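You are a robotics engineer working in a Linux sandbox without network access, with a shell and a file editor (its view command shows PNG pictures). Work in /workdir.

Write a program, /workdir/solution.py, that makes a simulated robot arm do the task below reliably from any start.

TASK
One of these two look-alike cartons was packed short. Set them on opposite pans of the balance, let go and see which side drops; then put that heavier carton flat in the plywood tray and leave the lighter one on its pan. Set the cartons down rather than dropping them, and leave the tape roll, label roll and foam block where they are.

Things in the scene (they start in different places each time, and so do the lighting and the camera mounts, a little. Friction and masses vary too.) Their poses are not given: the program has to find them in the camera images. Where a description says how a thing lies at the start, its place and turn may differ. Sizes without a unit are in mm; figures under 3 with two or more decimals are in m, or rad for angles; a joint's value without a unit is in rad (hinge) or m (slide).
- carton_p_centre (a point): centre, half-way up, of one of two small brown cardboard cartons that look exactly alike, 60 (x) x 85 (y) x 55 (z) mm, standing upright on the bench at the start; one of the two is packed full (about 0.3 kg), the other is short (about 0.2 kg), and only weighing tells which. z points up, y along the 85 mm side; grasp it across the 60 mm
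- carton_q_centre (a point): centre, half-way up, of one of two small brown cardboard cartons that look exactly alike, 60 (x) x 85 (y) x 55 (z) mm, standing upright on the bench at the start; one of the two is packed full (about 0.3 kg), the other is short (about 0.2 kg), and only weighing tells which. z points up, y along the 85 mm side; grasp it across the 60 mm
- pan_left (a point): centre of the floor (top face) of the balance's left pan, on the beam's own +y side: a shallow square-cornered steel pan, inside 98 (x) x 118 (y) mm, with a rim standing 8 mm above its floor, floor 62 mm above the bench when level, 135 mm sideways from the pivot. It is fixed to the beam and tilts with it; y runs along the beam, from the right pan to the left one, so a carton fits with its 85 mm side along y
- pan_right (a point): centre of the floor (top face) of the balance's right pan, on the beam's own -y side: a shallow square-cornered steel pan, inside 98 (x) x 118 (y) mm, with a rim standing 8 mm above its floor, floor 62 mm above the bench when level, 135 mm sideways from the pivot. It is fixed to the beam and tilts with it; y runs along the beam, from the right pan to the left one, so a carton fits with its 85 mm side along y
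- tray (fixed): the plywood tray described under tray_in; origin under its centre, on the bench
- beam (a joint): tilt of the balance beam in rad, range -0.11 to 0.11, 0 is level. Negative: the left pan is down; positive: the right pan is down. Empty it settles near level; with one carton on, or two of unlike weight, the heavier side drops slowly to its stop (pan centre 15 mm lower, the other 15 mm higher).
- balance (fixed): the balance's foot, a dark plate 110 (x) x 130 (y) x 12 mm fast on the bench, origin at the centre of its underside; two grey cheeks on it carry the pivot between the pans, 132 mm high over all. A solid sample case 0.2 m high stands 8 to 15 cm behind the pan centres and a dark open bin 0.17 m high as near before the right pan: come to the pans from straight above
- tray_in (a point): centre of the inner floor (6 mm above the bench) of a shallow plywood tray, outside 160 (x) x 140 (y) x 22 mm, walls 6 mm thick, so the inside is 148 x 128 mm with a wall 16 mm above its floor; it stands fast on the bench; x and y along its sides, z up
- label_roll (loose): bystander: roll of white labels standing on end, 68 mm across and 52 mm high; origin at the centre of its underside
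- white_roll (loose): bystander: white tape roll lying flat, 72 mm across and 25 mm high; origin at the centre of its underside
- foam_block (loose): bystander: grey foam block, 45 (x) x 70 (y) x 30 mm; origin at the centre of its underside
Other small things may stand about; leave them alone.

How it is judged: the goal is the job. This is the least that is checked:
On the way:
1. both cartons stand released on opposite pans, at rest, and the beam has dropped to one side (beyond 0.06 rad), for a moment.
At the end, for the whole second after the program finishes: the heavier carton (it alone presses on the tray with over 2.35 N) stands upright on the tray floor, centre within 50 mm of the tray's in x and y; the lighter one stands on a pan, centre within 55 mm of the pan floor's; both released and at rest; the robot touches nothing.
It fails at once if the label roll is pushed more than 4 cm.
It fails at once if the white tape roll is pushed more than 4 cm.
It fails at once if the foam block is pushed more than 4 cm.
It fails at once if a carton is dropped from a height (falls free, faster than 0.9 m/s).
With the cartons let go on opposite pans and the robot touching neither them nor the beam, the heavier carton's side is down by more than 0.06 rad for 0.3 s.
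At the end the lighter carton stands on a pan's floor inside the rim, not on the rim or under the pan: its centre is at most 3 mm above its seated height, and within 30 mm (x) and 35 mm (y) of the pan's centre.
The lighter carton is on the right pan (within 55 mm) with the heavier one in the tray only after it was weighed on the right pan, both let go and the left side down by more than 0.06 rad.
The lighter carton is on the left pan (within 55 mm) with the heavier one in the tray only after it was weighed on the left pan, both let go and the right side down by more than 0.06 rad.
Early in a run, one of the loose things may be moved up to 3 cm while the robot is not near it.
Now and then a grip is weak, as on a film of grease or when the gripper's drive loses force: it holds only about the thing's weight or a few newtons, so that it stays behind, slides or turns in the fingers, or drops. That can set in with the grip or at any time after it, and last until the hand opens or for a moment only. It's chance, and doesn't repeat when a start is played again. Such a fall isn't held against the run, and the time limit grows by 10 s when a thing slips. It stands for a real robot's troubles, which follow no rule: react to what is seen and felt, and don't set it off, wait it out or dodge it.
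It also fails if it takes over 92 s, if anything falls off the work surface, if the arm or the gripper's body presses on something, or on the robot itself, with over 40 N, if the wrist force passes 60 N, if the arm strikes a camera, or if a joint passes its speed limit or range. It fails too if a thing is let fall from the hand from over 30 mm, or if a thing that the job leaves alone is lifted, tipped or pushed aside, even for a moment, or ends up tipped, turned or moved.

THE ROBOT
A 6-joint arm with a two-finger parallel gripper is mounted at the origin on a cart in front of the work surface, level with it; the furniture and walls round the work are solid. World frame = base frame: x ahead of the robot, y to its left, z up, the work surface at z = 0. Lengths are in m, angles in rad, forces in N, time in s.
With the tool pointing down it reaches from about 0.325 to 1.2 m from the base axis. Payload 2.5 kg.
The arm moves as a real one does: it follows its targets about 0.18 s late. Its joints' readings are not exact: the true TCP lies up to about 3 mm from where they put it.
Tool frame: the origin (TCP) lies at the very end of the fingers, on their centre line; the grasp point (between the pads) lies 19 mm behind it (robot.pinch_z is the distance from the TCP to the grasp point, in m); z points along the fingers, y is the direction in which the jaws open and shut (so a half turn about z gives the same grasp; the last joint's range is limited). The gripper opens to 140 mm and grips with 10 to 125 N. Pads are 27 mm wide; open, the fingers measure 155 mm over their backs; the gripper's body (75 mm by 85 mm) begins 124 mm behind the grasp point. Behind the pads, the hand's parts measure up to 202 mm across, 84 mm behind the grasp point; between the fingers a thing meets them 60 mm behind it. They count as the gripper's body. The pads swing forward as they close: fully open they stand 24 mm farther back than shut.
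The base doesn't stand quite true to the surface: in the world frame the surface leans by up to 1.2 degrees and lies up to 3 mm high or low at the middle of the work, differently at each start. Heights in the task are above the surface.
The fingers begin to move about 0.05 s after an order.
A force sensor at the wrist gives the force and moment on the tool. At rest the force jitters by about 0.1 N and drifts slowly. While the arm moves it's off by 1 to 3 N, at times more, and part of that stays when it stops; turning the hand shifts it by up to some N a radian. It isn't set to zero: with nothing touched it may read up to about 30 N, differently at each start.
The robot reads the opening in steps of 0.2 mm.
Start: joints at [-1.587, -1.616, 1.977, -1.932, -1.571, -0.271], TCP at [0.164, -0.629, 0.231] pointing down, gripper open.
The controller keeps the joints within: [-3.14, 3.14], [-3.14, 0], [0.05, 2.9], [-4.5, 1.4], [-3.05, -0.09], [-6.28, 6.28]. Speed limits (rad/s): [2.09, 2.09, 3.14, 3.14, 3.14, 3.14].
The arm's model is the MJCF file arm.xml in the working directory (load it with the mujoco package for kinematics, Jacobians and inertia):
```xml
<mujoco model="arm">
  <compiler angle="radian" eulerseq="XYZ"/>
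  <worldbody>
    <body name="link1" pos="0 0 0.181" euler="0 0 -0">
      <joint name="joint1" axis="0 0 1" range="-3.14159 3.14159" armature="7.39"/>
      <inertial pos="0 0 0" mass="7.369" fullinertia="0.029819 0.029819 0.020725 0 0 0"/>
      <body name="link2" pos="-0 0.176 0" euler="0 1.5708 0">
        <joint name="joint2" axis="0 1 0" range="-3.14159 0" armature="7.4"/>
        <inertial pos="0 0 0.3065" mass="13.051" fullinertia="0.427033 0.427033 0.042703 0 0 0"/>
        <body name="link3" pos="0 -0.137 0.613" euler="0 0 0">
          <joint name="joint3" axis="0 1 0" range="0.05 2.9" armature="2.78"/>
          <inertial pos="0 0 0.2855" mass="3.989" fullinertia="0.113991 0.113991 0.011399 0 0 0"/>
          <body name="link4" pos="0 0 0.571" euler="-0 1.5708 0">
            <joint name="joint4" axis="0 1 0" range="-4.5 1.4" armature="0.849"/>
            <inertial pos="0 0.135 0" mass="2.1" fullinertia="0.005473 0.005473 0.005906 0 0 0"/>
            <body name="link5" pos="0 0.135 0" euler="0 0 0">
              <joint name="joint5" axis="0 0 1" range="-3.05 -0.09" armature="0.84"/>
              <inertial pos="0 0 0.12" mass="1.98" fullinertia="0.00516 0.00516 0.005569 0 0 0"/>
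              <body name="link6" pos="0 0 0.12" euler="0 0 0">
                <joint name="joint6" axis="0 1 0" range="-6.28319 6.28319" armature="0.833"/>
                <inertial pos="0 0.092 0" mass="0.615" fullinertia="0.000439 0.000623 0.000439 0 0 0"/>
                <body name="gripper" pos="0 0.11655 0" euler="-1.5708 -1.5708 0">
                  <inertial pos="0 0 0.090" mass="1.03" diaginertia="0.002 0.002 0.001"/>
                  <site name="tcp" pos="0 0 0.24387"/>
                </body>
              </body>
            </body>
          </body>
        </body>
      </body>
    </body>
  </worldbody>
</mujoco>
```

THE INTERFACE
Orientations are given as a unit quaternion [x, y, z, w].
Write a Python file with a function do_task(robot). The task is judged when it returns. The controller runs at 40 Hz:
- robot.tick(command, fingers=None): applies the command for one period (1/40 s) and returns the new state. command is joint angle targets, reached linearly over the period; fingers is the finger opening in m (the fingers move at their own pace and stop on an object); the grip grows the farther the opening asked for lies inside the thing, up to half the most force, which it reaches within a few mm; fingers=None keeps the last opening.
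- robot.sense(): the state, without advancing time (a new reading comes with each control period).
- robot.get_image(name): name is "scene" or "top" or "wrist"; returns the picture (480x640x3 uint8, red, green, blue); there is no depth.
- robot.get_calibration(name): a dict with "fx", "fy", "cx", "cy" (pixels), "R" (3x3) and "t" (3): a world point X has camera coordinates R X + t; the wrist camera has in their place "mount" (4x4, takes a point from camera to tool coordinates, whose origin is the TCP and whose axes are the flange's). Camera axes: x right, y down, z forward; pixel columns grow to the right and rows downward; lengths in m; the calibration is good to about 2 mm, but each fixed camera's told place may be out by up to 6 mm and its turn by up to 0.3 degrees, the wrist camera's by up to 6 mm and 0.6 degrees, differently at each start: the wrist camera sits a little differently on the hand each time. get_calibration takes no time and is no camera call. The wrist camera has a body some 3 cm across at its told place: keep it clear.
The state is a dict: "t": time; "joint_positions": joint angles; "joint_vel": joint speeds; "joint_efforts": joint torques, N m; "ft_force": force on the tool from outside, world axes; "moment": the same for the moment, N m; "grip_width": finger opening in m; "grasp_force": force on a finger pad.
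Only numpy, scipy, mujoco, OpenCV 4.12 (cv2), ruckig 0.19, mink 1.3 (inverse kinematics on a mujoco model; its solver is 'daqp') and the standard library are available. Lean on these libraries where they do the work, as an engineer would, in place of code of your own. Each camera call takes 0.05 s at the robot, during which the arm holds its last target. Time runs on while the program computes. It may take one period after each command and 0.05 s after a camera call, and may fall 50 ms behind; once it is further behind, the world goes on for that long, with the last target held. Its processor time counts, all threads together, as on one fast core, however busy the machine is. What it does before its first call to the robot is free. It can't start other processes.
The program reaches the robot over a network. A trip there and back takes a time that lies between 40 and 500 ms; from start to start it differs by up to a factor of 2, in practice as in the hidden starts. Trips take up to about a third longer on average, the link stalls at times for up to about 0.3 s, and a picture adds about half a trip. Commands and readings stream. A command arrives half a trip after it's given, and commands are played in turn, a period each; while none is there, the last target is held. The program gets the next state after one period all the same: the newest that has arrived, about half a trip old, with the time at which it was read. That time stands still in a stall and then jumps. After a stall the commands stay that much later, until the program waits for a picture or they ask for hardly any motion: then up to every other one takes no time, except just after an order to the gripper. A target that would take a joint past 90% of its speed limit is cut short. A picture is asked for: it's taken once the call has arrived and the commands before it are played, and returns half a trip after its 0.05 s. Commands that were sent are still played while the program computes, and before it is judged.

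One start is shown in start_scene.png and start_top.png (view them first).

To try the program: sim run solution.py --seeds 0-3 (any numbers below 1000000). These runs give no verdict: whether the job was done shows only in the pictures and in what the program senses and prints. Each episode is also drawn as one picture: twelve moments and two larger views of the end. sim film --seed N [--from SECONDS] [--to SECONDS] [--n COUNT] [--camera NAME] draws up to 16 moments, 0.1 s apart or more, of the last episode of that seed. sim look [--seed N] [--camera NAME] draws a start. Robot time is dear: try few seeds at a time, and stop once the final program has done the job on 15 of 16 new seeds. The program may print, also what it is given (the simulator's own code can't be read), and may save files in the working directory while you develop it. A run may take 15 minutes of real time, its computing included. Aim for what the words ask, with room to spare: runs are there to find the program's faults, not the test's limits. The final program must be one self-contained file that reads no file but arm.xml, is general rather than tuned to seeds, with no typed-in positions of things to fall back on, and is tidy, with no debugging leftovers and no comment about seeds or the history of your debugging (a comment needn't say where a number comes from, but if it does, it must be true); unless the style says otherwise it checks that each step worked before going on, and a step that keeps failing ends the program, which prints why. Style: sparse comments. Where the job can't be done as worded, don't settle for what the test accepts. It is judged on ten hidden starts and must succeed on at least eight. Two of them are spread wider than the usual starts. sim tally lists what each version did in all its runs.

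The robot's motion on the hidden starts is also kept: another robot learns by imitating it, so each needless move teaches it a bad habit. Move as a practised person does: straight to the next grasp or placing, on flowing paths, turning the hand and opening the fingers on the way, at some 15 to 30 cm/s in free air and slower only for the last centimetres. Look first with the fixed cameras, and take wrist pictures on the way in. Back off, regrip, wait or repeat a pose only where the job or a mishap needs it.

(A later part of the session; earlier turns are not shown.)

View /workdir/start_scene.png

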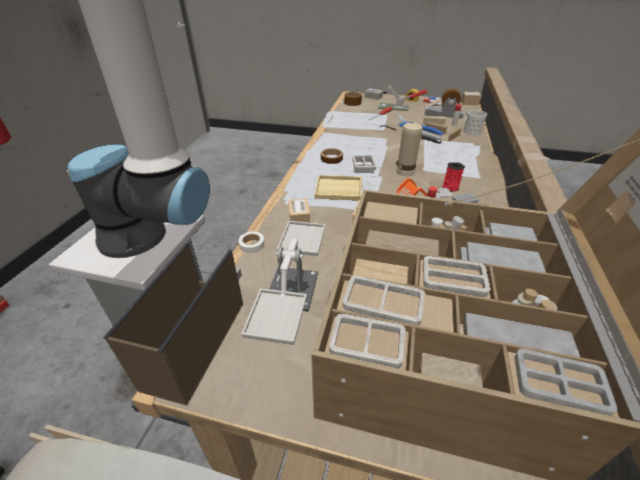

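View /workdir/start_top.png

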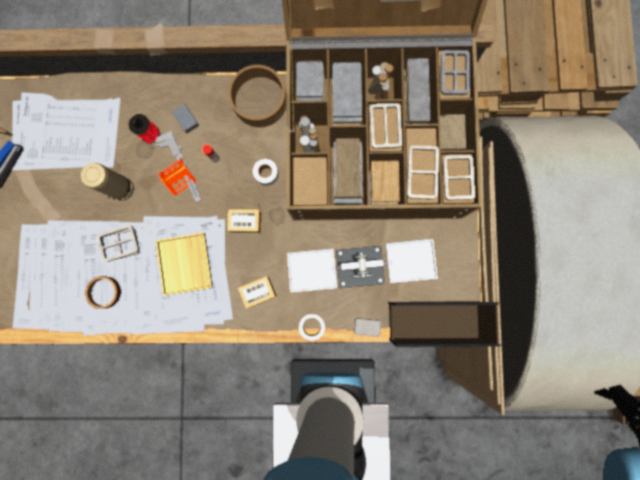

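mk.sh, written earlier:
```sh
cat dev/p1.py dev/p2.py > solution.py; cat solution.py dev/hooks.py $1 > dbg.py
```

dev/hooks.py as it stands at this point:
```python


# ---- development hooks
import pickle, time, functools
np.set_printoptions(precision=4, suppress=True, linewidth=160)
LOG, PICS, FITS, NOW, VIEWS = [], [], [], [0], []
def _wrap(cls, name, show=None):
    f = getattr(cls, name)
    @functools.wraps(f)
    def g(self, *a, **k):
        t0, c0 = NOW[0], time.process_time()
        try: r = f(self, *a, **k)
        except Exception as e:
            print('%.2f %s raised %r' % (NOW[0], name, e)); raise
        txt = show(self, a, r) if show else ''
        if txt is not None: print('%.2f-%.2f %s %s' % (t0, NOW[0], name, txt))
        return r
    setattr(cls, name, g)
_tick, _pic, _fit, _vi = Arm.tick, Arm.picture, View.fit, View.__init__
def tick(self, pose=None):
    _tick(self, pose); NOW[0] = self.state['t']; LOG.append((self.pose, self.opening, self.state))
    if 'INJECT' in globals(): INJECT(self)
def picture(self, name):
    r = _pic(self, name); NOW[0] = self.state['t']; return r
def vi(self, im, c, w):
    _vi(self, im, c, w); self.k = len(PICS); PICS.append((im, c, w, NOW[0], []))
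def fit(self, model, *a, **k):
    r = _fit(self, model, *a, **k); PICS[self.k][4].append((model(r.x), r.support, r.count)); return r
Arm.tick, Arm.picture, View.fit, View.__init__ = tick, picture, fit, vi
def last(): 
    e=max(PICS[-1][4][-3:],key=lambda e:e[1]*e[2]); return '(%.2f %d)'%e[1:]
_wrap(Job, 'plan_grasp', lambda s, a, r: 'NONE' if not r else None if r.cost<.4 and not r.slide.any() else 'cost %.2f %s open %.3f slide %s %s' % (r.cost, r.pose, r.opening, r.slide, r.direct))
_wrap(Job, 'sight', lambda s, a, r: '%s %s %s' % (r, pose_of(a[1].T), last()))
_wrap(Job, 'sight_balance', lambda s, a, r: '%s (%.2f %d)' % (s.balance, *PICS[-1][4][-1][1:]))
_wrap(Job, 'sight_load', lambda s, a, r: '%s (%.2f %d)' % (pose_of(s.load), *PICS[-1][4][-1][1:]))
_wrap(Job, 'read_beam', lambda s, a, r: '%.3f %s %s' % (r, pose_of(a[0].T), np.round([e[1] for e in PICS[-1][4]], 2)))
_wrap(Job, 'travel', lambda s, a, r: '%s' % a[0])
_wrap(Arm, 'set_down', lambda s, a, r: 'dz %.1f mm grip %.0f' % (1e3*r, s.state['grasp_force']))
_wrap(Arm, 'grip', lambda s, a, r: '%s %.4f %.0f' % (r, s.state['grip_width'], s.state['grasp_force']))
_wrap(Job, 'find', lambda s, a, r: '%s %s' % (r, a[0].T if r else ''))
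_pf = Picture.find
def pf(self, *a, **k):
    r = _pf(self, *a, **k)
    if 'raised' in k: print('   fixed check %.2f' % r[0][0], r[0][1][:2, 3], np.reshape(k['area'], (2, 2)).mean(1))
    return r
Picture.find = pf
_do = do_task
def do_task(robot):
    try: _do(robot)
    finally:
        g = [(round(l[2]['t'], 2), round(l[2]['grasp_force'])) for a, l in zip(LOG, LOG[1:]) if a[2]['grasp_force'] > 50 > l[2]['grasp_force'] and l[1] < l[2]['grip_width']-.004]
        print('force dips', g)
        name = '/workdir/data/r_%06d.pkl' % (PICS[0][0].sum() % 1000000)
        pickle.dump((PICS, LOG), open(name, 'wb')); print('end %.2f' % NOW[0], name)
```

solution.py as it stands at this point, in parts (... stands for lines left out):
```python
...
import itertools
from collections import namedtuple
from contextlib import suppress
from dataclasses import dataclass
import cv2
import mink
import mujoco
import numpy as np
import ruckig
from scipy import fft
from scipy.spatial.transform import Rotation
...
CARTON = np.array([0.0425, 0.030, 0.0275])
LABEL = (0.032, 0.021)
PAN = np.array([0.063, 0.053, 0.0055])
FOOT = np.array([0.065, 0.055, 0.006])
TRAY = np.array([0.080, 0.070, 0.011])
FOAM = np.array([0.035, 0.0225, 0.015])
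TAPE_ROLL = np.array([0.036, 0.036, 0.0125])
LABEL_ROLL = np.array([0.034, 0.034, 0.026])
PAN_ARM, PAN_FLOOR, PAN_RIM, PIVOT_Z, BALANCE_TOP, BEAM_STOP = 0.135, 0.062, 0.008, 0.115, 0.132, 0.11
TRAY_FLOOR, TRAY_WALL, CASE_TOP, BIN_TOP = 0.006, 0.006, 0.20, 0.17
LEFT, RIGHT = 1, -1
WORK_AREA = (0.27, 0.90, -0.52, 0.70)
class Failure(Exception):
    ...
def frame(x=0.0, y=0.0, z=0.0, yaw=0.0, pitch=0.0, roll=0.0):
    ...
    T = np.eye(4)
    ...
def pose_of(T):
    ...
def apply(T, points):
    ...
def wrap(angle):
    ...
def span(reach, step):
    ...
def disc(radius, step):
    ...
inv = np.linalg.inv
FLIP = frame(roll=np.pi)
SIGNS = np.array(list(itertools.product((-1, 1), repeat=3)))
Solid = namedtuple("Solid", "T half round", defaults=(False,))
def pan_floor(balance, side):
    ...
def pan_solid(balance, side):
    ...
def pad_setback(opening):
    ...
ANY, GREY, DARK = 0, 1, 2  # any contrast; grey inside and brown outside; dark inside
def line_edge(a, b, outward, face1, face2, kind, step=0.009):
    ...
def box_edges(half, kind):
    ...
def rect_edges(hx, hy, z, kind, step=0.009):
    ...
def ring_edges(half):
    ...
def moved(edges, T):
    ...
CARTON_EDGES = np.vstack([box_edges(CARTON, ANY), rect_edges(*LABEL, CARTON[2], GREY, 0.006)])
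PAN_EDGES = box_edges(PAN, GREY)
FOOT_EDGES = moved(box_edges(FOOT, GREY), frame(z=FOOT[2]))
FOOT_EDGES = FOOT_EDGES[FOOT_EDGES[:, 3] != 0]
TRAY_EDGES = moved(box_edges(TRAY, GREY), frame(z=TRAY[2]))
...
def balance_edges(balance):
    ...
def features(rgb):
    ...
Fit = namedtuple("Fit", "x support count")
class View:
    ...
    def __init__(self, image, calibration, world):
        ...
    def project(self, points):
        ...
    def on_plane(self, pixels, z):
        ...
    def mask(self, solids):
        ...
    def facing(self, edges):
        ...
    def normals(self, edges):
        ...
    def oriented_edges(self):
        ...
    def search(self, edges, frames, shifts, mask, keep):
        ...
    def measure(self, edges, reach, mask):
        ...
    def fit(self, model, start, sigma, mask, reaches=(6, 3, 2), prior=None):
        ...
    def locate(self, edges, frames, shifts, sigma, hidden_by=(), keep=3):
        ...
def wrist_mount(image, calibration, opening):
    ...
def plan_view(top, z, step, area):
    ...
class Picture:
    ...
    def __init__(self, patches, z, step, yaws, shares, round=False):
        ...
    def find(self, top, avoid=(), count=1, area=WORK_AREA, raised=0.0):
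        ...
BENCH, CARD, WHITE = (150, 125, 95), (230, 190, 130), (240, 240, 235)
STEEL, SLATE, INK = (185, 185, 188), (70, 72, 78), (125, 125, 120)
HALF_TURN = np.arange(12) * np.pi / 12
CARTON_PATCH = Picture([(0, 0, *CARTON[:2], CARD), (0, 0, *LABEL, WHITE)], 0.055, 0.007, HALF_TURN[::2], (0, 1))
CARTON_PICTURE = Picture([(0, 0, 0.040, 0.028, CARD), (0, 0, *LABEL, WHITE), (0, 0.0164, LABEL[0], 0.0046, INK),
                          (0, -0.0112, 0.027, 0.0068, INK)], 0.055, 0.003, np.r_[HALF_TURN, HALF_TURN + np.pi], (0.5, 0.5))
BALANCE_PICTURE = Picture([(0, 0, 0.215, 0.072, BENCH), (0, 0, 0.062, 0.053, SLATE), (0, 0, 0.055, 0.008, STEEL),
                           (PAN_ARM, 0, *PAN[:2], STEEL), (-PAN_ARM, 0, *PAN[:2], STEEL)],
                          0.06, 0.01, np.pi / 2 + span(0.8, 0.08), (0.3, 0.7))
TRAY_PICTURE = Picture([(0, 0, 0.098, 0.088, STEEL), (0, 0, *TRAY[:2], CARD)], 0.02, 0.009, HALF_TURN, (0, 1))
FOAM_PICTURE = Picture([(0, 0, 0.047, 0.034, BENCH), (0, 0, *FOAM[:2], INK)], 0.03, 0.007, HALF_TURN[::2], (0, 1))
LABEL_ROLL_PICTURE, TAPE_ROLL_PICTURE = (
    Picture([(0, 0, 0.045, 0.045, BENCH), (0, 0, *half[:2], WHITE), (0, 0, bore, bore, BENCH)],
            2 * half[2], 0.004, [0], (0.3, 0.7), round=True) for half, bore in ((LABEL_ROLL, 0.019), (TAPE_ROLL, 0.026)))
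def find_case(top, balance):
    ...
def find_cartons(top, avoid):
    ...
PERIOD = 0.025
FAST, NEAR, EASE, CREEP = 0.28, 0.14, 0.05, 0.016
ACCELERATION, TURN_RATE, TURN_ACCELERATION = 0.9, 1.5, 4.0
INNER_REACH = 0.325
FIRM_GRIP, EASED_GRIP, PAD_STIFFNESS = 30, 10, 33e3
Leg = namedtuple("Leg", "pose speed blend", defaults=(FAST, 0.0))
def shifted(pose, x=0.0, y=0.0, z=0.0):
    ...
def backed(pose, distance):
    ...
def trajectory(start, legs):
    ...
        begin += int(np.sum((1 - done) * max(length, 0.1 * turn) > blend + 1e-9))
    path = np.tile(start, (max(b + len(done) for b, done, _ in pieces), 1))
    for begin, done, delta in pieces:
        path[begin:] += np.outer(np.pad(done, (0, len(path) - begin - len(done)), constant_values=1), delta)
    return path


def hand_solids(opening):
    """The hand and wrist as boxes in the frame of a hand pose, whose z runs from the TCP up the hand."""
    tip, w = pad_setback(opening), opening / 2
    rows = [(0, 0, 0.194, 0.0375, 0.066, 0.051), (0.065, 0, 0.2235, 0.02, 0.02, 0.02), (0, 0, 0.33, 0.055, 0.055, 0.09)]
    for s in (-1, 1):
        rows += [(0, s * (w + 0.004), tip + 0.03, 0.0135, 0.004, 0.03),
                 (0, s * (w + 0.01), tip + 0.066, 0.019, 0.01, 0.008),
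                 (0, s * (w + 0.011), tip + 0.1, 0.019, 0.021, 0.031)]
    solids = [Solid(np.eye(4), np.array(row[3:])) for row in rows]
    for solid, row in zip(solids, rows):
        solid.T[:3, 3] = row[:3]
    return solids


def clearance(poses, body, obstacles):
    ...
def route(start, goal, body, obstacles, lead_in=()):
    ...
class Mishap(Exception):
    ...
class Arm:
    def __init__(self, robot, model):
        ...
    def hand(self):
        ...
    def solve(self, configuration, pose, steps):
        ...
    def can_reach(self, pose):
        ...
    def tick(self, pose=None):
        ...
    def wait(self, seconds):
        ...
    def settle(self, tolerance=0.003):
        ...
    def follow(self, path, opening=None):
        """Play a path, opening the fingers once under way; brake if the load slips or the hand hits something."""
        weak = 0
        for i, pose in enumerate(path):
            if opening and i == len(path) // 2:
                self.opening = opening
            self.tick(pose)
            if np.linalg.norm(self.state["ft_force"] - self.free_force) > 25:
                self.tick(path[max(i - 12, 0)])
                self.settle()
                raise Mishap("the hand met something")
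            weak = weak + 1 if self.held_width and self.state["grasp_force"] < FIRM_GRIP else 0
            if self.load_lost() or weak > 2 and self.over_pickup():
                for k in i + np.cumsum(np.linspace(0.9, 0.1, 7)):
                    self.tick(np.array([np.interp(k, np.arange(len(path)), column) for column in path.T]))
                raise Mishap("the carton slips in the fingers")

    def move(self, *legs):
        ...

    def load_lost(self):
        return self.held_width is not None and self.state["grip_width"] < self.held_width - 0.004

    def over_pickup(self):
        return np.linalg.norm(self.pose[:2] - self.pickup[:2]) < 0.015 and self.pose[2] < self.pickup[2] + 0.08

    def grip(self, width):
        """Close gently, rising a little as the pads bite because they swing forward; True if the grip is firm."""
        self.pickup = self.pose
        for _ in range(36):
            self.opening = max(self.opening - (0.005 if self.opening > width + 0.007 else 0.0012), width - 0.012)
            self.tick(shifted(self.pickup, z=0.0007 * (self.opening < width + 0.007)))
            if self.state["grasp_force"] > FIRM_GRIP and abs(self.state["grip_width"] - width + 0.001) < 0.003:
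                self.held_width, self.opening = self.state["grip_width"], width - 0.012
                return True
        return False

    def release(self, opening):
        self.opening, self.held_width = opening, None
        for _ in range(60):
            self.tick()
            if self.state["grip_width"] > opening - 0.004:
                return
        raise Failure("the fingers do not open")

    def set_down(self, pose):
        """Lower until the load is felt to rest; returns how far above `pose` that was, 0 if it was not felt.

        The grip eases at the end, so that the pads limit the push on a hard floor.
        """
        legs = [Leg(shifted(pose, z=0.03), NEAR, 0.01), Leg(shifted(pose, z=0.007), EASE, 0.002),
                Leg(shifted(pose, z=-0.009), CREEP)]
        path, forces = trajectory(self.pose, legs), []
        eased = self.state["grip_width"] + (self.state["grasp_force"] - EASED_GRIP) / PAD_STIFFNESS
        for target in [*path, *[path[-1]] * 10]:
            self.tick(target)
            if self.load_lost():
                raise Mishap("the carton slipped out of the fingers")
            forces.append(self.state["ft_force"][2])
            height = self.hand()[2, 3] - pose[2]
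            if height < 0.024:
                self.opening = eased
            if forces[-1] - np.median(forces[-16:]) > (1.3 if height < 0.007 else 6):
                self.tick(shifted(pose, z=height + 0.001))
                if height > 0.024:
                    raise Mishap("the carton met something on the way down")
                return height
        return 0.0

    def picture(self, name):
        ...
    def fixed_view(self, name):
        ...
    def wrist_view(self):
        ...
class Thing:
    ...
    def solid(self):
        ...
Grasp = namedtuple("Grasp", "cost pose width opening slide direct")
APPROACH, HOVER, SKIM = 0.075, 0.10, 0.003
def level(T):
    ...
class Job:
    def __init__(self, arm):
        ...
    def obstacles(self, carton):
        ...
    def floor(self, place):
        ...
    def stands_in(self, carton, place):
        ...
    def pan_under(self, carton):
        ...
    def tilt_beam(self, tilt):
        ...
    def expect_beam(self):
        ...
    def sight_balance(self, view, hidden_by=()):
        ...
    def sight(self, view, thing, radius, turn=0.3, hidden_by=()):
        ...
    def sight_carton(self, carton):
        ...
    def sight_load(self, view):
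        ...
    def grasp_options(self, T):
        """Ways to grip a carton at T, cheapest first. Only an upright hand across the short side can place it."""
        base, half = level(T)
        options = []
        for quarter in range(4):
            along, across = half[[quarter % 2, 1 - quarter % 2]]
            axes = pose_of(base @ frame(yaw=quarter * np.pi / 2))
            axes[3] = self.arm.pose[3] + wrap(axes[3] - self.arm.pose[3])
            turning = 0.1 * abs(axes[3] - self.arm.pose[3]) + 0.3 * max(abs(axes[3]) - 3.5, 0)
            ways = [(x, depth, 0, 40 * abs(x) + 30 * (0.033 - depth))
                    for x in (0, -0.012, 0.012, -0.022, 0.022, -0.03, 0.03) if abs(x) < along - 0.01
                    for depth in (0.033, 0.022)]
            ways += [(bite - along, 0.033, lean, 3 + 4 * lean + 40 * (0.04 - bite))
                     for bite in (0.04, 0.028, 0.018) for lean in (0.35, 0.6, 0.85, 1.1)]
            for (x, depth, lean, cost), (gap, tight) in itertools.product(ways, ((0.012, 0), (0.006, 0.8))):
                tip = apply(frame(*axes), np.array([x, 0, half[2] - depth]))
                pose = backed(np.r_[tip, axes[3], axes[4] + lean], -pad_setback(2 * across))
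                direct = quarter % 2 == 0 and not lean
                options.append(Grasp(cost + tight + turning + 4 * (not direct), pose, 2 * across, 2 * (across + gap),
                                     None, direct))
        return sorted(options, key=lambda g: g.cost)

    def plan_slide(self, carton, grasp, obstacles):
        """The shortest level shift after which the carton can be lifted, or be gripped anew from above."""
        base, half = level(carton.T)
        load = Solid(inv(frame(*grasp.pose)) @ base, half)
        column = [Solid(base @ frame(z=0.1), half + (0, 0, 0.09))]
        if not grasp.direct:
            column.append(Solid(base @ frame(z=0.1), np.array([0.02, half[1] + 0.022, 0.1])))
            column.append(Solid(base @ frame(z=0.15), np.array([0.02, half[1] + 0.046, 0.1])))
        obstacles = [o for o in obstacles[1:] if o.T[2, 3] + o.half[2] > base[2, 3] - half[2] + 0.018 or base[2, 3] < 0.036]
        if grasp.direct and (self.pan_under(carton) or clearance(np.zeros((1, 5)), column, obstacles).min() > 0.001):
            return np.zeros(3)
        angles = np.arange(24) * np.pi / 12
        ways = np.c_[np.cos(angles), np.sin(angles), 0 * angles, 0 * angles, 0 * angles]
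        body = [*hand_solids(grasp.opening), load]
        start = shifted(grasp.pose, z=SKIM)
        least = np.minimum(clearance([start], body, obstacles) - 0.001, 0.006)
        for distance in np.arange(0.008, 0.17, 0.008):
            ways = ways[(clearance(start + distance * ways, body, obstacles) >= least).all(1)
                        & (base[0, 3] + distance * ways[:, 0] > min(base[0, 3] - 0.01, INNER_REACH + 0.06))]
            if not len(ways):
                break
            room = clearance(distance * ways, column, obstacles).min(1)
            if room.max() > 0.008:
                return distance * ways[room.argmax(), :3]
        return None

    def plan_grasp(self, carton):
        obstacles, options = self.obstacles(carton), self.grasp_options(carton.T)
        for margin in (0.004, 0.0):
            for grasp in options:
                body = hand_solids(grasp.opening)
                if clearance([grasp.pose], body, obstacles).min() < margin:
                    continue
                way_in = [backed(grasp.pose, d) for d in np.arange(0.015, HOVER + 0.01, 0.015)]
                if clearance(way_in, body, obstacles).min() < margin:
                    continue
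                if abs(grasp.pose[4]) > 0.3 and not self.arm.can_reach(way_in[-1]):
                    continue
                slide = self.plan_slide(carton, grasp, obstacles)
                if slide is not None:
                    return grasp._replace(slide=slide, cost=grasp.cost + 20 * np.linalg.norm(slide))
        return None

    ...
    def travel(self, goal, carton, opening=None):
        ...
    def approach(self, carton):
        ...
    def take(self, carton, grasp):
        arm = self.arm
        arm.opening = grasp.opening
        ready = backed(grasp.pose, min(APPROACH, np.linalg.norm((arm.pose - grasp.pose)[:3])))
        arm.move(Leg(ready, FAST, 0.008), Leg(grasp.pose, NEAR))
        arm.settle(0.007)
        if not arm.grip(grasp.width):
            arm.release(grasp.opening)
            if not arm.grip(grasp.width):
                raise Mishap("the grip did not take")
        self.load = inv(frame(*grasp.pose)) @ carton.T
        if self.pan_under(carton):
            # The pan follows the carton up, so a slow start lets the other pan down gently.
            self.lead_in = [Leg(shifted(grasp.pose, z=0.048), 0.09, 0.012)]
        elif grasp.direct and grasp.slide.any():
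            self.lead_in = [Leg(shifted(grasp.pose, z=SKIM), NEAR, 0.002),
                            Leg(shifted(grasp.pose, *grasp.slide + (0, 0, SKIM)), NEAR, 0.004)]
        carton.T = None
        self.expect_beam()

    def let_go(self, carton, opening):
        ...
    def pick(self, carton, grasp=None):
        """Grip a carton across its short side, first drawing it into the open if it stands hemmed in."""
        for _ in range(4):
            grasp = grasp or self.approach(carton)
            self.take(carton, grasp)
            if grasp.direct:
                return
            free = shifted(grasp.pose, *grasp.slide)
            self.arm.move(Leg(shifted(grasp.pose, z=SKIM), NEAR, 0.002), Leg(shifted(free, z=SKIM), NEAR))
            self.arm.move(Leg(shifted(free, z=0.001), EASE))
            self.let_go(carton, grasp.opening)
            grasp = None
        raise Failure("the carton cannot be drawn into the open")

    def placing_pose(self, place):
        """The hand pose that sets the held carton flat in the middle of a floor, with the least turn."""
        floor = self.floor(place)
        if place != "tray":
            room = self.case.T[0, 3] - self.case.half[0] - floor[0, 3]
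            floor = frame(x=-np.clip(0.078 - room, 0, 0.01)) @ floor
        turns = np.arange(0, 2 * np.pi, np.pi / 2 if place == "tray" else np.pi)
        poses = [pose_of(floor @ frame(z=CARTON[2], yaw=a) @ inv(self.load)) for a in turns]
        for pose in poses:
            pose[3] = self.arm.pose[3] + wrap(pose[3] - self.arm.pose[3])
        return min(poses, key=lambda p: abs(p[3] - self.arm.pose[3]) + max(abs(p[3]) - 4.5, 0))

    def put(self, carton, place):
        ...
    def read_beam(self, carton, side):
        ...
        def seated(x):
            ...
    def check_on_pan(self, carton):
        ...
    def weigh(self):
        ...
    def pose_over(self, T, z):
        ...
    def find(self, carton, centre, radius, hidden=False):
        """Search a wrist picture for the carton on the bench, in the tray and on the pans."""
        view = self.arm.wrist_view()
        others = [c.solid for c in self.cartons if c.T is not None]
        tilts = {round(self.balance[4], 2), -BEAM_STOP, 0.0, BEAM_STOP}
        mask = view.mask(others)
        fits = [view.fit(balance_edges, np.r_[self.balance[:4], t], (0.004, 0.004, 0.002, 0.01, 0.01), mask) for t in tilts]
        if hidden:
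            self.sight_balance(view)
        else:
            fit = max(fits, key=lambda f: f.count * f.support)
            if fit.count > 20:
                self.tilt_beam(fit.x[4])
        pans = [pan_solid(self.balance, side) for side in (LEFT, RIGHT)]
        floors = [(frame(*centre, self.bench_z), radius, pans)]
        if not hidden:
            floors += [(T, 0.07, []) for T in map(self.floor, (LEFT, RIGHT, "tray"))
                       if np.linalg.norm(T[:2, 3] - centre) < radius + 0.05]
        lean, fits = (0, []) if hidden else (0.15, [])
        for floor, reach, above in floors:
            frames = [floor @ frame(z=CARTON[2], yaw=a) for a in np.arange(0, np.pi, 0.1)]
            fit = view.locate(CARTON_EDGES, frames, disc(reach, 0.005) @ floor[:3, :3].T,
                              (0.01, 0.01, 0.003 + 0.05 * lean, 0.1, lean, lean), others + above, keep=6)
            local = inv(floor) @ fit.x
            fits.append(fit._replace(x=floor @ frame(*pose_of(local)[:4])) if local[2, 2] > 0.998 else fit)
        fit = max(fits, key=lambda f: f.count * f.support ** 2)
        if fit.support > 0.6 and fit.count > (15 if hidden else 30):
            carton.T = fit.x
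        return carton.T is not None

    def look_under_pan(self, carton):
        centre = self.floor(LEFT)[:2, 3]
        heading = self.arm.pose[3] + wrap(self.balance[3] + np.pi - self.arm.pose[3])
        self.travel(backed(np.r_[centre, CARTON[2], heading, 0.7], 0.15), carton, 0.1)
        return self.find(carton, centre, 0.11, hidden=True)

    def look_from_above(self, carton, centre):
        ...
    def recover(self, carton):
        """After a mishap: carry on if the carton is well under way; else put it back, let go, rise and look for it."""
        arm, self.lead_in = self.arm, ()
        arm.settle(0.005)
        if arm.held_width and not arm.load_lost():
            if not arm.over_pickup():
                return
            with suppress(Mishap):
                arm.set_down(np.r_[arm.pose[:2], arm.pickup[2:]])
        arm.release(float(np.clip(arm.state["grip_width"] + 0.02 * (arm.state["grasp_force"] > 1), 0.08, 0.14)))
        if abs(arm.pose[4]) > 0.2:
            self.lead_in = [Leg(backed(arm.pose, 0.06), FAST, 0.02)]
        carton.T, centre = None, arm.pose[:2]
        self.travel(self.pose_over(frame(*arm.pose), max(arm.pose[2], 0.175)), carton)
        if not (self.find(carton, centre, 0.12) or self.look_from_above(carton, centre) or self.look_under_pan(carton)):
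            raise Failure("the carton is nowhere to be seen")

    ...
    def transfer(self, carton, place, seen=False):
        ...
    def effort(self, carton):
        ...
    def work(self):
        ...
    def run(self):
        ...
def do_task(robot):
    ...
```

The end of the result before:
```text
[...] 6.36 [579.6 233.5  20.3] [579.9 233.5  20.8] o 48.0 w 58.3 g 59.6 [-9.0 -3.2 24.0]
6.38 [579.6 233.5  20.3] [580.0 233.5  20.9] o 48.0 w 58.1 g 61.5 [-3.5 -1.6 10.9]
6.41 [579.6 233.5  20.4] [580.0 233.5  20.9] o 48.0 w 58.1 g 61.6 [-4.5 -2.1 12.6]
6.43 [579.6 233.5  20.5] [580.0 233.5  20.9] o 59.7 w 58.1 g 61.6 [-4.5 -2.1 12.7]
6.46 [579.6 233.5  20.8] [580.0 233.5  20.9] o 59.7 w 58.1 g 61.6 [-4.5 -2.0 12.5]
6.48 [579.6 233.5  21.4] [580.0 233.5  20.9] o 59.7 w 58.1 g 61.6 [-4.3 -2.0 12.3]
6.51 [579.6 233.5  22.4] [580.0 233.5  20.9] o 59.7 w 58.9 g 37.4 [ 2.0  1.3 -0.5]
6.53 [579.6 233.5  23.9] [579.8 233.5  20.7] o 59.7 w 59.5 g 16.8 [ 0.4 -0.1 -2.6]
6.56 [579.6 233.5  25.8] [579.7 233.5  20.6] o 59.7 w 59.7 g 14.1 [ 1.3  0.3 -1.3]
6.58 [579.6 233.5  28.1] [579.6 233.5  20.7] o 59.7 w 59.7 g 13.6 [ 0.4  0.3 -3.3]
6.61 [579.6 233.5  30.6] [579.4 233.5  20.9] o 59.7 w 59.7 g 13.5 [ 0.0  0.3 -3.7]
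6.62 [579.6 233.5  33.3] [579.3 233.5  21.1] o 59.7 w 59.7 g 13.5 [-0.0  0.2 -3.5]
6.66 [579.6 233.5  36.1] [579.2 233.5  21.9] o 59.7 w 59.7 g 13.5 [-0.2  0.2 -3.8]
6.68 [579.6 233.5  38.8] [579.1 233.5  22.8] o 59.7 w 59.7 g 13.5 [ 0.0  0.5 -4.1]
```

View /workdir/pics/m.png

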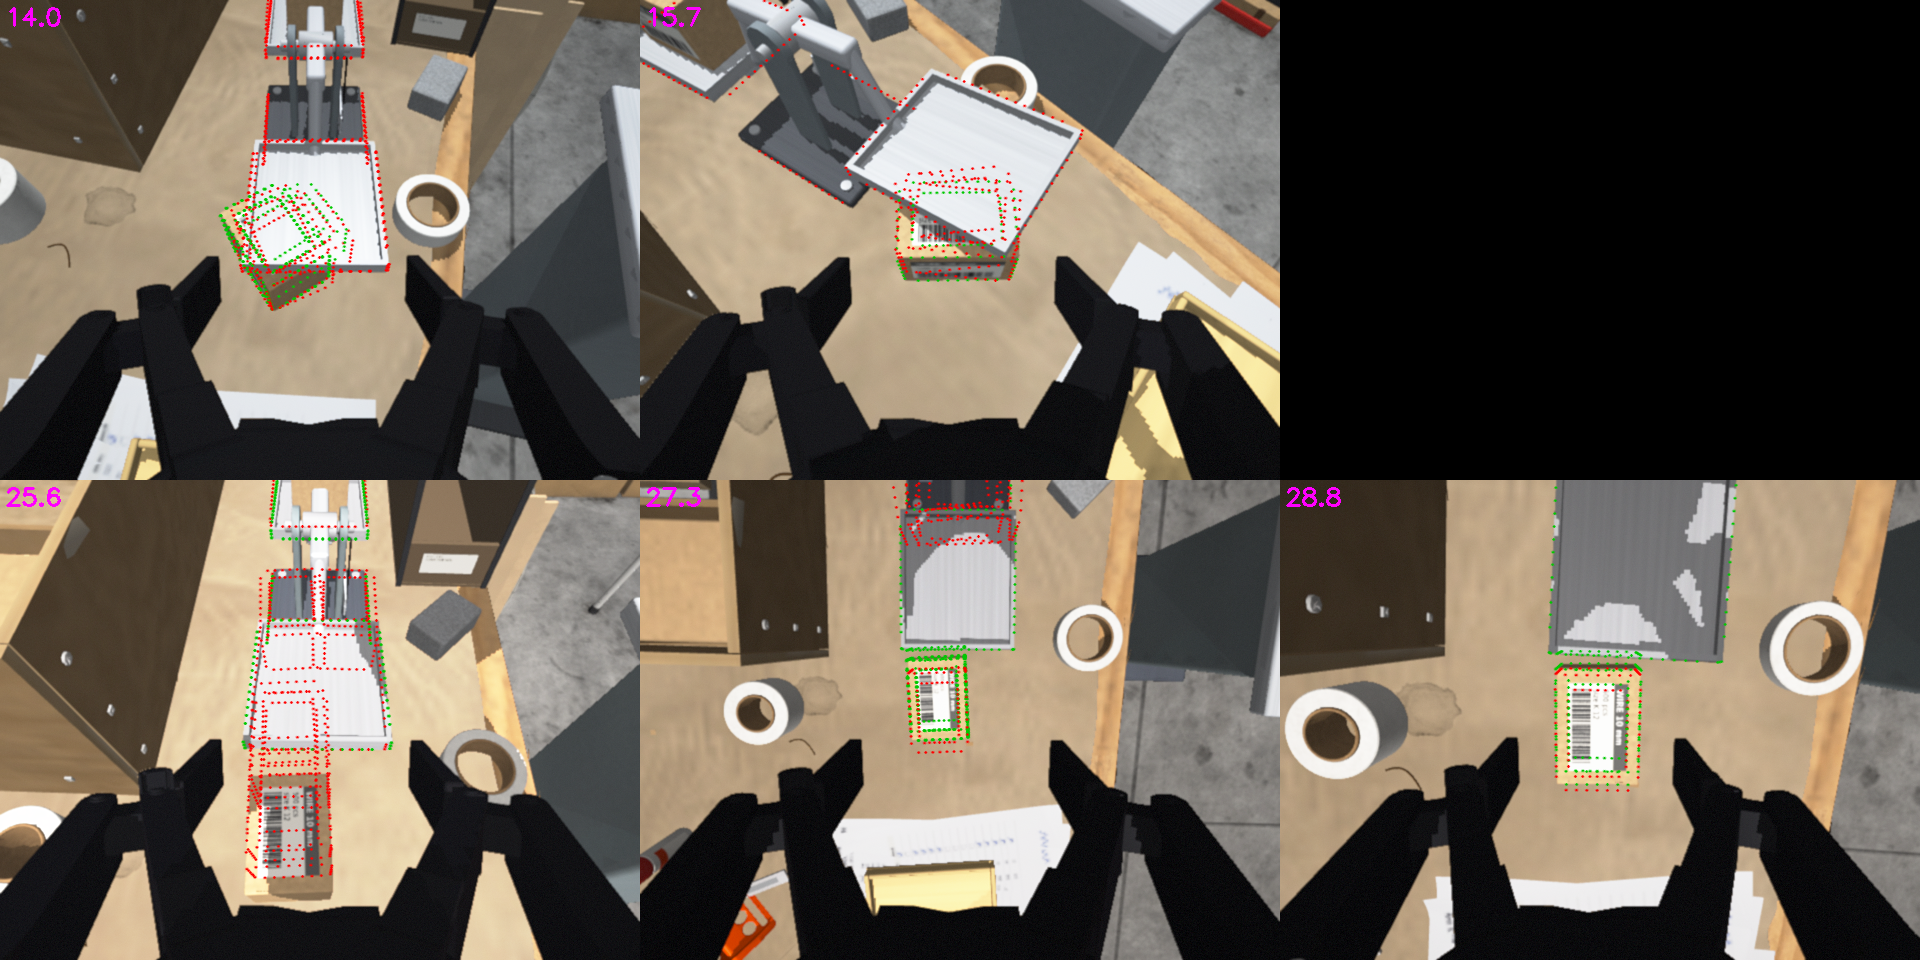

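```bash
cd /workdir; python - <<'E'
s=open('dev/p2.py').read()
def rep(a,b,n=1):
    global s
    assert s.count(a)>=1,a
    s=s.replace(a,b)
rep('''def hand_solids(opening):
    """The hand and wrist as boxes in the frame of a hand pose, whose z runs from the TCP up the hand."""
    tip, w = pad_setback(opening), opening / 2
''','''def hand_solids(opening, closed=None):
    """The hand and wrist as boxes, with the room the fingers sweep as they close; z runs from the TCP up the hand."""
    sweep = (opening - (closed or opening)) / 4
    tip, w = pad_setback(opening - 2 * sweep), opening / 2 - sweep
''')
rep('''0.0135, 0.004, 0.03),''','''0.0135, 0.004 + sweep, 0.03 + sweep / 2),''')
rep('''0.019, 0.01, 0.008),''','''0.019, 0.01 + sweep, 0.008),''')
rep('''0.019, 0.021, 0.031)]''','''0.019, 0.021 + sweep, 0.031)]''')
rep('''        for margin in (0.004, 0.0):
            for grasp in options:
                body = hand_solids(grasp.opening)
''','''        for margins in ((0.007, 0.003), (0.002, 0.0)):
            for grasp in options:
                body, margin = hand_solids(grasp.opening, grasp.width), margins[grasp.direct]
''')
rep("body = [*hand_solids(grasp.opening), load]","body = [*hand_solids(grasp.opening, grasp.width), load]")
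i=s.index('    def grip(self, width)'); j=s.index('    def release(')
s=s[:i]+'''    def grip(self, width):
        """Close gently; True if the grip is firm. The pads swing forward as they bite, so the hand gives way."""
        self.pickup = self.pose
        for i in range(36):
            self.opening = max(self.opening - (0.005 if self.opening > width + 0.009 else 0.001), width - 0.012)
            self.tick(backed(self.pickup, 0.0003 * min(i, 16)))
            if self.state["grasp_force"] > FIRM_GRIP and abs(self.state["grip_width"] - width + 0.001) < 0.003:
                self.held_width, self.opening = self.state["grip_width"], width - 0.012
                return True
        return False

'''+s[j:]
rep('''        legs = [Leg(shifted(pose, z=0.03), NEAR, 0.01), Leg(shifted(pose, z=0.007), EASE, 0.002),
                Leg(shifted(pose, z=-0.009), CREEP)]
''','''        legs = [Leg(shifted(pose, z=z), speed, blend) for z, speed, blend in
                ((0.03, NEAR, 0.01), (0.007, EASE, 0.002), (-0.009, CREEP, 0)) if pose[2] + z < self.pose[2]]
''')
rep('''            if self.load_lost():
                raise Mishap("the carton slipped out of the fingers")
            forces''','''            if self.load_lost():
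                self.tick(shifted(target, z=0.01))
                raise Mishap("the carton slipped out of the fingers")
            forces''')
rep('''            if np.linalg.norm(self.state["ft_force"] - self.free_force) > 25:''','''            if np.linalg.norm(self.state["ft_force"] - self.free_force) > (25 if i > 6 else 40):''')
rep('''            arm.release(grasp.opening)
            if not arm.grip(grasp.width):
                raise Mishap("the grip did not take")
        self.load = inv(frame(*grasp.pose)) @ carton.T
''','''            arm.release(grasp.opening)
            arm.move(Leg(grasp.pose, EASE))
            if not arm.grip(grasp.width):
                raise Mishap("the grip did not take")
        self.load = inv(frame(*backed(grasp.pose, 0.002))) @ carton.T
''')
rep('''            self.lead_in = [Leg(shifted(grasp.pose, z=SKIM), NEAR, 0.002),
                            Leg(shifted(grasp.pose, *grasp.slide + (0, 0, SKIM)), NEAR, 0.004)]''','''            self.lead_in = [Leg(shifted(arm.pose, *grasp.slide), NEAR, 0.004)]''')
rep('''            free = shifted(grasp.pose, *grasp.slide)
            self.arm.move(Leg(shifted(grasp.pose, z=SKIM), NEAR, 0.002), Leg(shifted(free, z=SKIM), NEAR))
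            self.arm.move(Leg(shifted(free, z=0.001), EASE))
''','''            self.arm.move(Leg(shifted(self.arm.pose, *grasp.slide), NEAR))
            self.arm.settle()
''')
rep("return self.find(carton, centre, 0.11, hidden=True)","return self.find(carton, centre, 0.17, hidden=True)")
rep('''            local = inv(floor) @ fit.x
            fits.append(fit._replace(x=floor @ frame(*pose_of(local)[:4])) if local[2, 2] > 0.998 else fit)
''','''            flat = view.fit(lambda x: moved(CARTON_EDGES, floor @ frame(*x)), pose_of(inv(floor) @ fit.x)[:4],
                            (0.005, 0.005, 0.003, 0.05), view.mask(others + above))
            lies_flat = flat.count > 0.88 * fit.count and abs(flat.x[2] - CARTON[2]) < 0.008
            fits.append(flat._replace(x=floor @ frame(*flat.x)) if lies_flat else fit)
''')
rep('''    def tick(self, pose=None):''','''    def heading(self, yaw):
        """The nearest equal of a yaw that leaves the last joint well inside its range."""
        yaw = self.pose[3] + wrap(yaw - self.pose[3])
        return yaw - 2 * np.pi * np.sign(yaw) * (abs(yaw) > 5.2)

    def tick(self, pose=None):''')
rep("axes[3] = self.arm.pose[3] + wrap(axes[3] - self.arm.pose[3])","axes[3] = self.arm.heading(axes[3])")
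rep(" + 0.3 * max(abs(axes[3]) - 3.5, 0)","")
rep("pose[3] = self.arm.pose[3] + wrap(pose[3] - self.arm.pose[3])","pose[3] = self.arm.heading(pose[3])")
rep(" + max(abs(p[3]) - 4.5, 0))",")")
rep("heading = self.arm.pose[3] + wrap(self.balance[3] + np.pi - self.arm.pose[3])","heading = self.arm.heading(self.balance[3] + np.pi)")
rep("        self.lead_in = [Leg(ready" if False else "        arm.settle(0.007)\n        if not arm.grip","        arm.settle(0.005)\n        if not arm.grip")
open('dev/p2.py','w').write(s)
h=open('dev/hooks.py').read()
h=h.replace("        print('force dips', g)","""        print('force dips', g)
        F = [(np.linalg.norm(l[2]['ft_force'] - LOG[0][2]['ft_force']), l[2]['t']) for l in LOG]
        print('force peaks', [(round(t, 1), int(f)) for i, (f, t) in enumerate(F) if f > 14 and f == max(F[max(i-20, 0):i+20])[0]])""").replace("'%s %s' % (r, a[0].T if r else ''))","'%s %s up %.3f' % (r, pose_of(a[0].T), a[0].T[2, 2]) if r else 'False')")
open('dev/hooks.py','w').write(h)
E
sh dev/mk.sh; sim run dbg.py --seeds 2,30,65,89
```

```text
seed 2: ran (34.16 s, 0.31 s of it while the program computed)
  peaks (forces smoothed over 0.04 s; joint_speed as a share of its limit): {'wrist_N': 17.49, 'joint_speed': 0.45}
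  printed:
    0.21-4.45 travel [ 0.584   0.235   0.1188 -0.5236  0.    ]
    4.73-4.73 sight True [0.5796 0.2335 0.0284 2.7318 0.0005] (0.92 80)
    5.97-6.42 grip True 0.0587 39
    6.42-9.44 travel [ 0.5297 -0.2462  0.1328 -1.5519 -0.    ]
    9.71-9.71 sight_load [-0.0001  0.0005  0.0089 -3.1412  0.0031] (0.86 67)
    9.71-9.71 sight_balance [ 0.5242 -0.1149 -0.0037  1.5918  0.0004] (0.89 33)
    9.71-11.26 set_down dz 0.4 mm grip 11
    11.43-13.53 travel [ 0.5192  0.1217  0.1422 -1.5498  0.7   ]
    13.85-13.85 sight_balance [ 0.5236 -0.1148 -0.0014  1.5909  0.1106] (0.66 84)
    13.53-13.85 find True [0.5388 0.1417 0.0284 1.629  0.    ] up 1.000
    13.85-15.04 travel [ 0.5388  0.1417  0.1197 -1.5125  0.    ]
    15.28-15.28 sight_balance [ 0.5242 -0.1144 -0.0017  1.5925  0.1107] (0.97 41)
    15.28-15.28 sight True [0.5392 0.1426 0.0277 1.6363 0.0004] (0.84 72)
    16.58-17.18 grip True 0.0587 42
    17.18-18.61 travel [ 0.5212  0.0233  0.1461 -1.5491 -0.11  ]
    19.18-19.18 sight_load [0.0009 0.0005 0.0075 3.1385 0.0181] (0.85 66)
    19.18-19.18 sight_balance [ 0.5231 -0.1162 -0.0001  1.5886  0.1103] (0.70 35)
    19.18-20.60 set_down dz -0.0 mm grip 13
    20.77-21.57 travel [ 0.5207  0.0207  0.1749 -1.5498  0.    ]
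    21.57-21.84 read_beam 0.082 [0.5203 0.0193 0.1037 1.5899 0.0827] [0.41 0.39 0.83 0.9  0.9 ]
       fixed check 0.72 [ 0.526  -0.2514] [ 0.527  -0.2474]
    22.11-22.23 read_beam 0.120 [0.5205 0.0199 0.1059 1.5885 0.1202] [0.35 0.34 0.77 0.86 0.89]
    22.38-22.49 read_beam 0.120 [0.5205 0.0199 0.1059 1.5886 0.1199] [0.4  0.44 0.59 0.86 0.89]
    22.49-23.97 travel [ 0.5272 -0.2567  0.1621 -1.5498 -0.1186]
    24.32-24.32 sight True [ 0.5271 -0.2478  0.0709  1.5872  0.1272] (0.87 75)
    25.57-26.02 grip True 0.0587 37
    26.02-29.88 travel [ 0.544   0.431   0.0768 -1.5042 -0.    ]
    30.24-30.24 sight_load [-0.0015  0.0002  0.0058  3.1408 -0.004 ] (0.89 68)
    30.24-31.49 set_down dz 2.4 mm grip 13
    31.67-32.42 travel [ 0.5405  0.427   0.1105 -1.4852  0.    ]
    32.73-32.73 sight True [0.5405 0.4267 0.0407 1.6541 0.0006] (0.87 75)
       fixed check 0.60 [0.5166 0.0193] [0.5206 0.0143]
    Done: the heavier carton is in the tray, the lighter on the left pan
    force dips []
    force peaks [(31.5, 22)]
    end 32.84 /workdir/data/r_506769.pkl
seed 30: ran (36.85 s, 0.68 s of it while the program computed)
  peaks (forces smoothed over 0.04 s; joint_speed as a share of its limit): {'wrist_N': 42.48, 'joint_speed': 0.49}
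  printed:
    0.21-4.50 travel [ 0.636   0.228   0.1188 -0.2618  0.    ]
    4.78-4.78 sight True [ 0.6245  0.2544  0.0248  2.7542 -0.0003] (0.88 76)
    6.17-6.62 grip True 0.0587 38
    6.62-9.47 travel [ 0.5206 -0.1263  0.1328 -1.3513 -0.    ]
    9.77-9.77 sight_load [-0.0009  0.0003  0.0067  3.1403 -0.0177] (0.87 67)
    9.77-9.77 sight_balance [ 0.4992  0.0059 -0.0002  1.7871  0.0001] (0.93 34)
    9.77-11.37 set_down dz 0.0 mm grip 13
    11.54-13.69 travel [ 0.4484  0.237   0.1422 -1.3545  0.7   ]
    14.01-14.01 sight_balance [ 0.4992  0.0098 -0.0002  1.7923  0.109 ] (0.58 73)
    13.69-14.01 find True [0.5008 0.1672 0.0239 2.348  0.    ] up 1.000
    14.01-14.01 plan_grasp cost 13.46 [ 0.5054  0.1718  0.0136 -2.3644  0.85  ] open 0.109 slide [0.1005 0.0269 0.    ] False
    14.01-15.43 travel [ 0.559   0.2245  0.0796 -2.3644  0.85  ]
    15.74-15.74 sight_balance [ 0.4992  0.0098 -0.0002  1.7923  0.109 ] (0.31 44)
    15.74-15.74 sight True [ 0.4965  0.1661  0.0229  2.3526 -0.0002] (0.86 46)
    15.74-15.74 plan_grasp cost 13.52 [ 0.5011  0.1707  0.0126 -2.3598  0.8502] open 0.109 slide [0.097 0.056 0.   ] False
    17.15-17.60 grip True 0.0836 38
    19.27-21.68 travel [ 0.5949  0.2236  0.1161 -3.9306 -0.0002]
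    21.95-21.95 sight_balance [ 0.4967  0.0097 -0.0019  1.7897  0.1097] (0.53 27)
    21.95-21.95 sight True [ 0.5961  0.225   0.0248  2.3518 -0.0006] (0.84 72)
    23.23-23.70 grip True 0.0583 53
    23.70-25.10 travel [ 0.4668  0.1441  0.146  -4.4935  0.11  ]
    25.42-25.42 sight_load [ 0.0001 -0.0003  0.0066 -0.0033 -0.0177] (0.87 68)
    25.42-25.42 sight_balance [ 0.4972  0.0081 -0.002   1.7892  0.11  ] (0.92 33)
    25.42-26.94 set_down dz -1.3 mm grip 12
    27.14-28.02 travel [ 0.4675  0.1418  0.1718 -4.4907  0.    ]
    28.02-28.23 read_beam -0.088 [ 0.468   0.1371  0.0737  1.7828 -0.0892] [0.92 0.93 0.92 0.42 0.43]
       fixed check 0.73 [ 0.5304 -0.1248] [ 0.5284 -0.1268]
    28.50-28.62 read_beam -0.091 [ 0.4679  0.1375  0.073   1.7825 -0.0923] [0.93 0.93 0.91 0.5  0.4 ]
    29.95-30.43 grip True 0.0583 50
    30.43-32.52 travel [ 0.4688  0.3923  0.0768 -4.5503 -0.    ]
    32.85-32.85 sight_load [-0.0014 -0.0002  0.0044  0.     -0.0292] (0.88 67)
    32.85-34.20 set_down dz 2.9 mm grip 22
    34.38-35.12 travel [ 0.4761  0.4023  0.0989 -4.5896  0.    ]
    35.42-35.42 sight True [ 0.4756  0.4029  0.0298  1.6927 -0.0006] (0.91 79)
       fixed check 0.86 [ 0.5324 -0.1234] [ 0.5274 -0.1224]
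    Done: the heavier carton is in the tray, the lighter on the right pan
    force dips []
    force peaks [(11.4, 15), (34.2, 52)]
    end 35.53 /workdir/data/r_343578.pkl
seed 65: ran (38.2 s, 0.57 s of it while the program computed)
  peaks (forces smoothed over 0.04 s; joint_speed as a share of its limit): {'wrist_N': 27.31, 'joint_speed': 0.72}
  printed:
    0.22-4.28 travel [ 0.388   0.228   0.1188 -2.3562  0.    ]
    4.59-4.59 sight True [ 0.3719  0.2351  0.0265  0.8783 -0.0002] (0.90 78)
    5.92-6.39 grip True 0.0587 42
    6.39-9.62 travel [ 0.5199 -0.1893  0.1328 -1.4182  0.    ]
    9.95-9.95 sight_load [-0.0005  0.0006  0.0061  3.1415 -0.0014] (0.83 67)
    9.95-9.95 sight_balance [ 0.4986 -0.0603 -0.0008  1.7294 -0.0001] (0.84 35)
    9.95-11.47 set_down dz 0.6 mm grip 13
    11.68-13.82 travel [ 0.4613  0.1734  0.1422 -1.4122  0.7   ]
    14.18-14.18 sight_balance [ 0.498  -0.0578  0.0018  1.7212  0.1096] (0.63 77)
    13.82-14.18 find True [0.4982 0.0994 0.0265 0.0995 0.    ] up 1.000
    14.18-14.18 plan_grasp cost 13.17 [ 0.4998  0.083   0.0177 -1.4713  1.1   ] open 0.109 slide [0.085  0.0228 0.    ] False
    14.18-15.52 travel [ 0.491   0.1717  0.0631 -1.4713  1.1   ]
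    15.82-15.82 sight_balance [ 0.4971 -0.0561  0.002   1.7181  0.1053] (0.55 79)
    15.82-15.82 sight True [ 0.4979  0.0987  0.026   0.0981 -0.0001] (0.88 45)
    15.82-15.82 plan_grasp cost 13.16 [ 0.4995  0.0823  0.0172 -1.4727  1.1004] open 0.109 slide [0.085  0.0228 0.    ] False
    17.24-17.69 grip True 0.0843 36
    19.04-21.54 travel [ 0.5827  0.1239  0.1186  0.0981 -0.0001]
    21.82-21.82 sight_balance [ 0.4992 -0.059   0.0018  1.7138  0.1093] (0.69 42)
    21.82-21.82 sight True [ 0.5827  0.1272  0.0265  0.1077 -0.0003] (0.91 79)
    23.10-23.57 grip True 0.0585 43
    23.57-25.82 travel [ 0.4796  0.0773  0.1496 -1.4278 -0.11  ]
    26.16-26.16 sight_load [-0.0007  0.0003  0.0059 -0.0045  0.0018] (0.85 68)
    26.16-26.16 sight_balance [ 0.4984 -0.0605  0.0004  1.7179  0.1099] (0.72 39)
    26.16-27.73 set_down dz -1.8 mm grip 13
    27.93-28.75 travel [ 0.4783  0.075   0.1736 -1.4191  0.    ]
    28.75-29.02 read_beam -0.112 [ 0.4788  0.0679  0.0738 -1.4266  0.1145] [0.92 0.92 0.89 0.41 0.37]
       fixed check 0.72 [ 0.5161 -0.1901] [ 0.5201 -0.1951]
    29.29-29.42 read_beam -0.102 [ 0.4787  0.0683  0.0739 -1.4268  0.1066] [0.91 0.92 0.65 0.41 0.34]
    30.72-31.19 grip True 0.0587 42
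    31.19-33.69 travel [ 0.5393  0.4338  0.0768 -1.5754 -0.    ]
    34.05-34.05 sight_load [-0.0008  0.0003  0.0066  0.0022  0.0105] (0.87 70)
    34.05-35.48 set_down dz 1.1 mm grip 14
    35.67-36.42 travel [ 0.5395  0.4327  0.1025 -1.5853  0.    ]
    36.76-36.76 sight True [ 0.5395  0.4322  0.0332 -1.5865  0.0001] (0.94 81)
       fixed check 0.80 [ 0.5184 -0.1878] [ 0.5194 -0.1898]
    Done: the heavier carton is in the tray, the lighter on the right pan
    force dips []
    force peaks [(11.5, 22), (35.5, 29)]
    end 36.88 /workdir/data/r_329196.pkl
seed 89: ran (36.81 s, 0.31 s of it while the program computed)
  peaks (forces smoothed over 0.04 s; joint_speed as a share of its limit): {'wrist_N': 24.92, 'joint_speed': 0.53}
  printed:
    0.23-4.25 travel [ 0.426   0.231   0.1188 -1.309   0.    ]
    4.58-4.58 sight_balance [ 0.5212 -0.0028  0.0044  1.6671  0.0006] (0.83 33)
    4.58-4.58 sight True [0.447  0.2499 0.0306 1.7117 0.0004] (0.80 65)
    5.91-6.38 grip True 0.0587 44
    6.38-9.11 travel [ 0.5342 -0.1371  0.1372 -1.4745  0.    ]
    9.42-9.42 sight_load [ 0.0007  0.0002  0.01   -3.1389  0.0323] (0.88 69)
    9.42-9.42 sight_balance [ 0.5208 -0.005   0.0011  1.6712  0.0002] (0.94 38)
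    9.42-11.02 set_down dz 0.3 mm grip 8
    11.22-13.37 travel [ 0.4971  0.2305  0.1422 -1.4704  0.7   ]
    13.72-13.72 sight_balance [ 0.5208 -0.0054  0.0008  1.6729  0.1102] (0.55 69)
    13.37-13.72 find True [0.579  0.1755 0.0308 0.6271 0.    ] up 1.000
    13.72-13.72 plan_grasp cost 1.71 [ 0.5887  0.1825  0.0332 -2.5145  0.    ] open 0.084 slide [0.0386 0.0104 0.    ] True
    13.72-15.28 travel [ 0.5887  0.1825  0.1332 -2.5145  0.    ]
    15.53-15.53 sight_balance [ 0.5206 -0.0035  0.0037  1.6621  0.1109] (0.74 49)
    15.53-15.53 sight True [0.5799 0.1755 0.032  0.6326 0.    ] (0.95 42)
    15.53-15.53 plan_grasp cost 1.68 [ 0.5977  0.1885  0.0233 -2.509  -0.    ] open 0.084 slide [0.0386 0.0104 0.    ] True
    16.86-17.33 grip True 0.0587 42
    17.33-19.53 travel [ 0.506   0.1555  0.1539 -1.4795 -0.11  ]
    19.84-19.84 sight_load [0.0239 0.0001 0.0077 3.1349 0.0192] (0.92 73)
    19.84-19.84 sight_balance [ 0.5203 -0.0041  0.0044  1.6642  0.1102] (0.77 40)
    19.84-21.19 set_down dz 1.8 mm grip 14
    21.39-22.22 travel [ 0.5075  0.1322  0.1813 -1.4706  0.    ]
    22.22-22.55 read_beam -0.097 [ 0.5081  0.1266  0.0811  1.6676 -0.09  ] [0.9  0.88 0.86 0.46 0.43]
       fixed check 0.76 [ 0.5306 -0.1399] [ 0.5346 -0.1419]
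    22.82-22.95 read_beam -0.099 [ 0.5081  0.1274  0.0806  1.6691 -0.0904] [0.91 0.9  0.88 0.46 0.43]
    24.33-24.81 grip True 0.0587 41
    24.81-26.98 travel [ 0.5302  0.399   0.0768 -1.6425 -0.    ]
    27.32-27.32 sight_load [ 0.0001  0.0003  0.0053 -3.1396  0.0028] (0.89 69)
    27.32-28.29 set_down dz 10.3 mm grip 13
    28.49-29.24 travel [ 0.5287  0.3967  0.1144 -1.6547  0.    ]
    29.57-29.57 sight True [0.5294 0.3974 0.0431 1.4894 0.0245] (0.94 81)
       fixed check 0.73 [ 0.53   -0.1367] [ 0.534  -0.1357]
    29.69-30.22 travel [ 0.5292  0.3952  0.1344 -1.6521 -0.0245]
    30.45-30.45 sight True [0.5295 0.3977 0.0432 1.4904 0.0314] (0.94 81)
    31.70-32.17 grip True 0.0587 41
    32.17-32.77 travel [ 0.5287  0.3967  0.0764 -1.6528  0.    ]
    33.08-33.08 sight_load [ 0.0006  0.0003  0.0064 -3.1402 -0.0059] (0.86 66)
    33.08-34.08 set_down dz 8.8 mm grip 13
    34.27-35.02 travel [ 0.5327  0.3958  0.1144 -1.6568  0.    ]
    35.36-35.36 sight True [0.5334 0.3965 0.0432 1.4865 0.0268] (0.94 82)
       fixed check 0.73 [ 0.53   -0.1367] [ 0.534  -0.1357]
    Done: the heavier carton is in the tray, the lighter on the right pan
    force dips []
    force peaks [(28.3, 27), (34.1, 28)]
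    end 35.48 /workdir/data/r_902743.pkl
seed 2 drawn, picture: /workdir/pics/film_21_2.png
seed 30 drawn, picture: /workdir/pics/film_21_30.png
seed 65 drawn, picture: /workdir/pics/film_21_65.png
seed 89 drawn, picture: /workdir/pics/film_21_89.png
4 run
```

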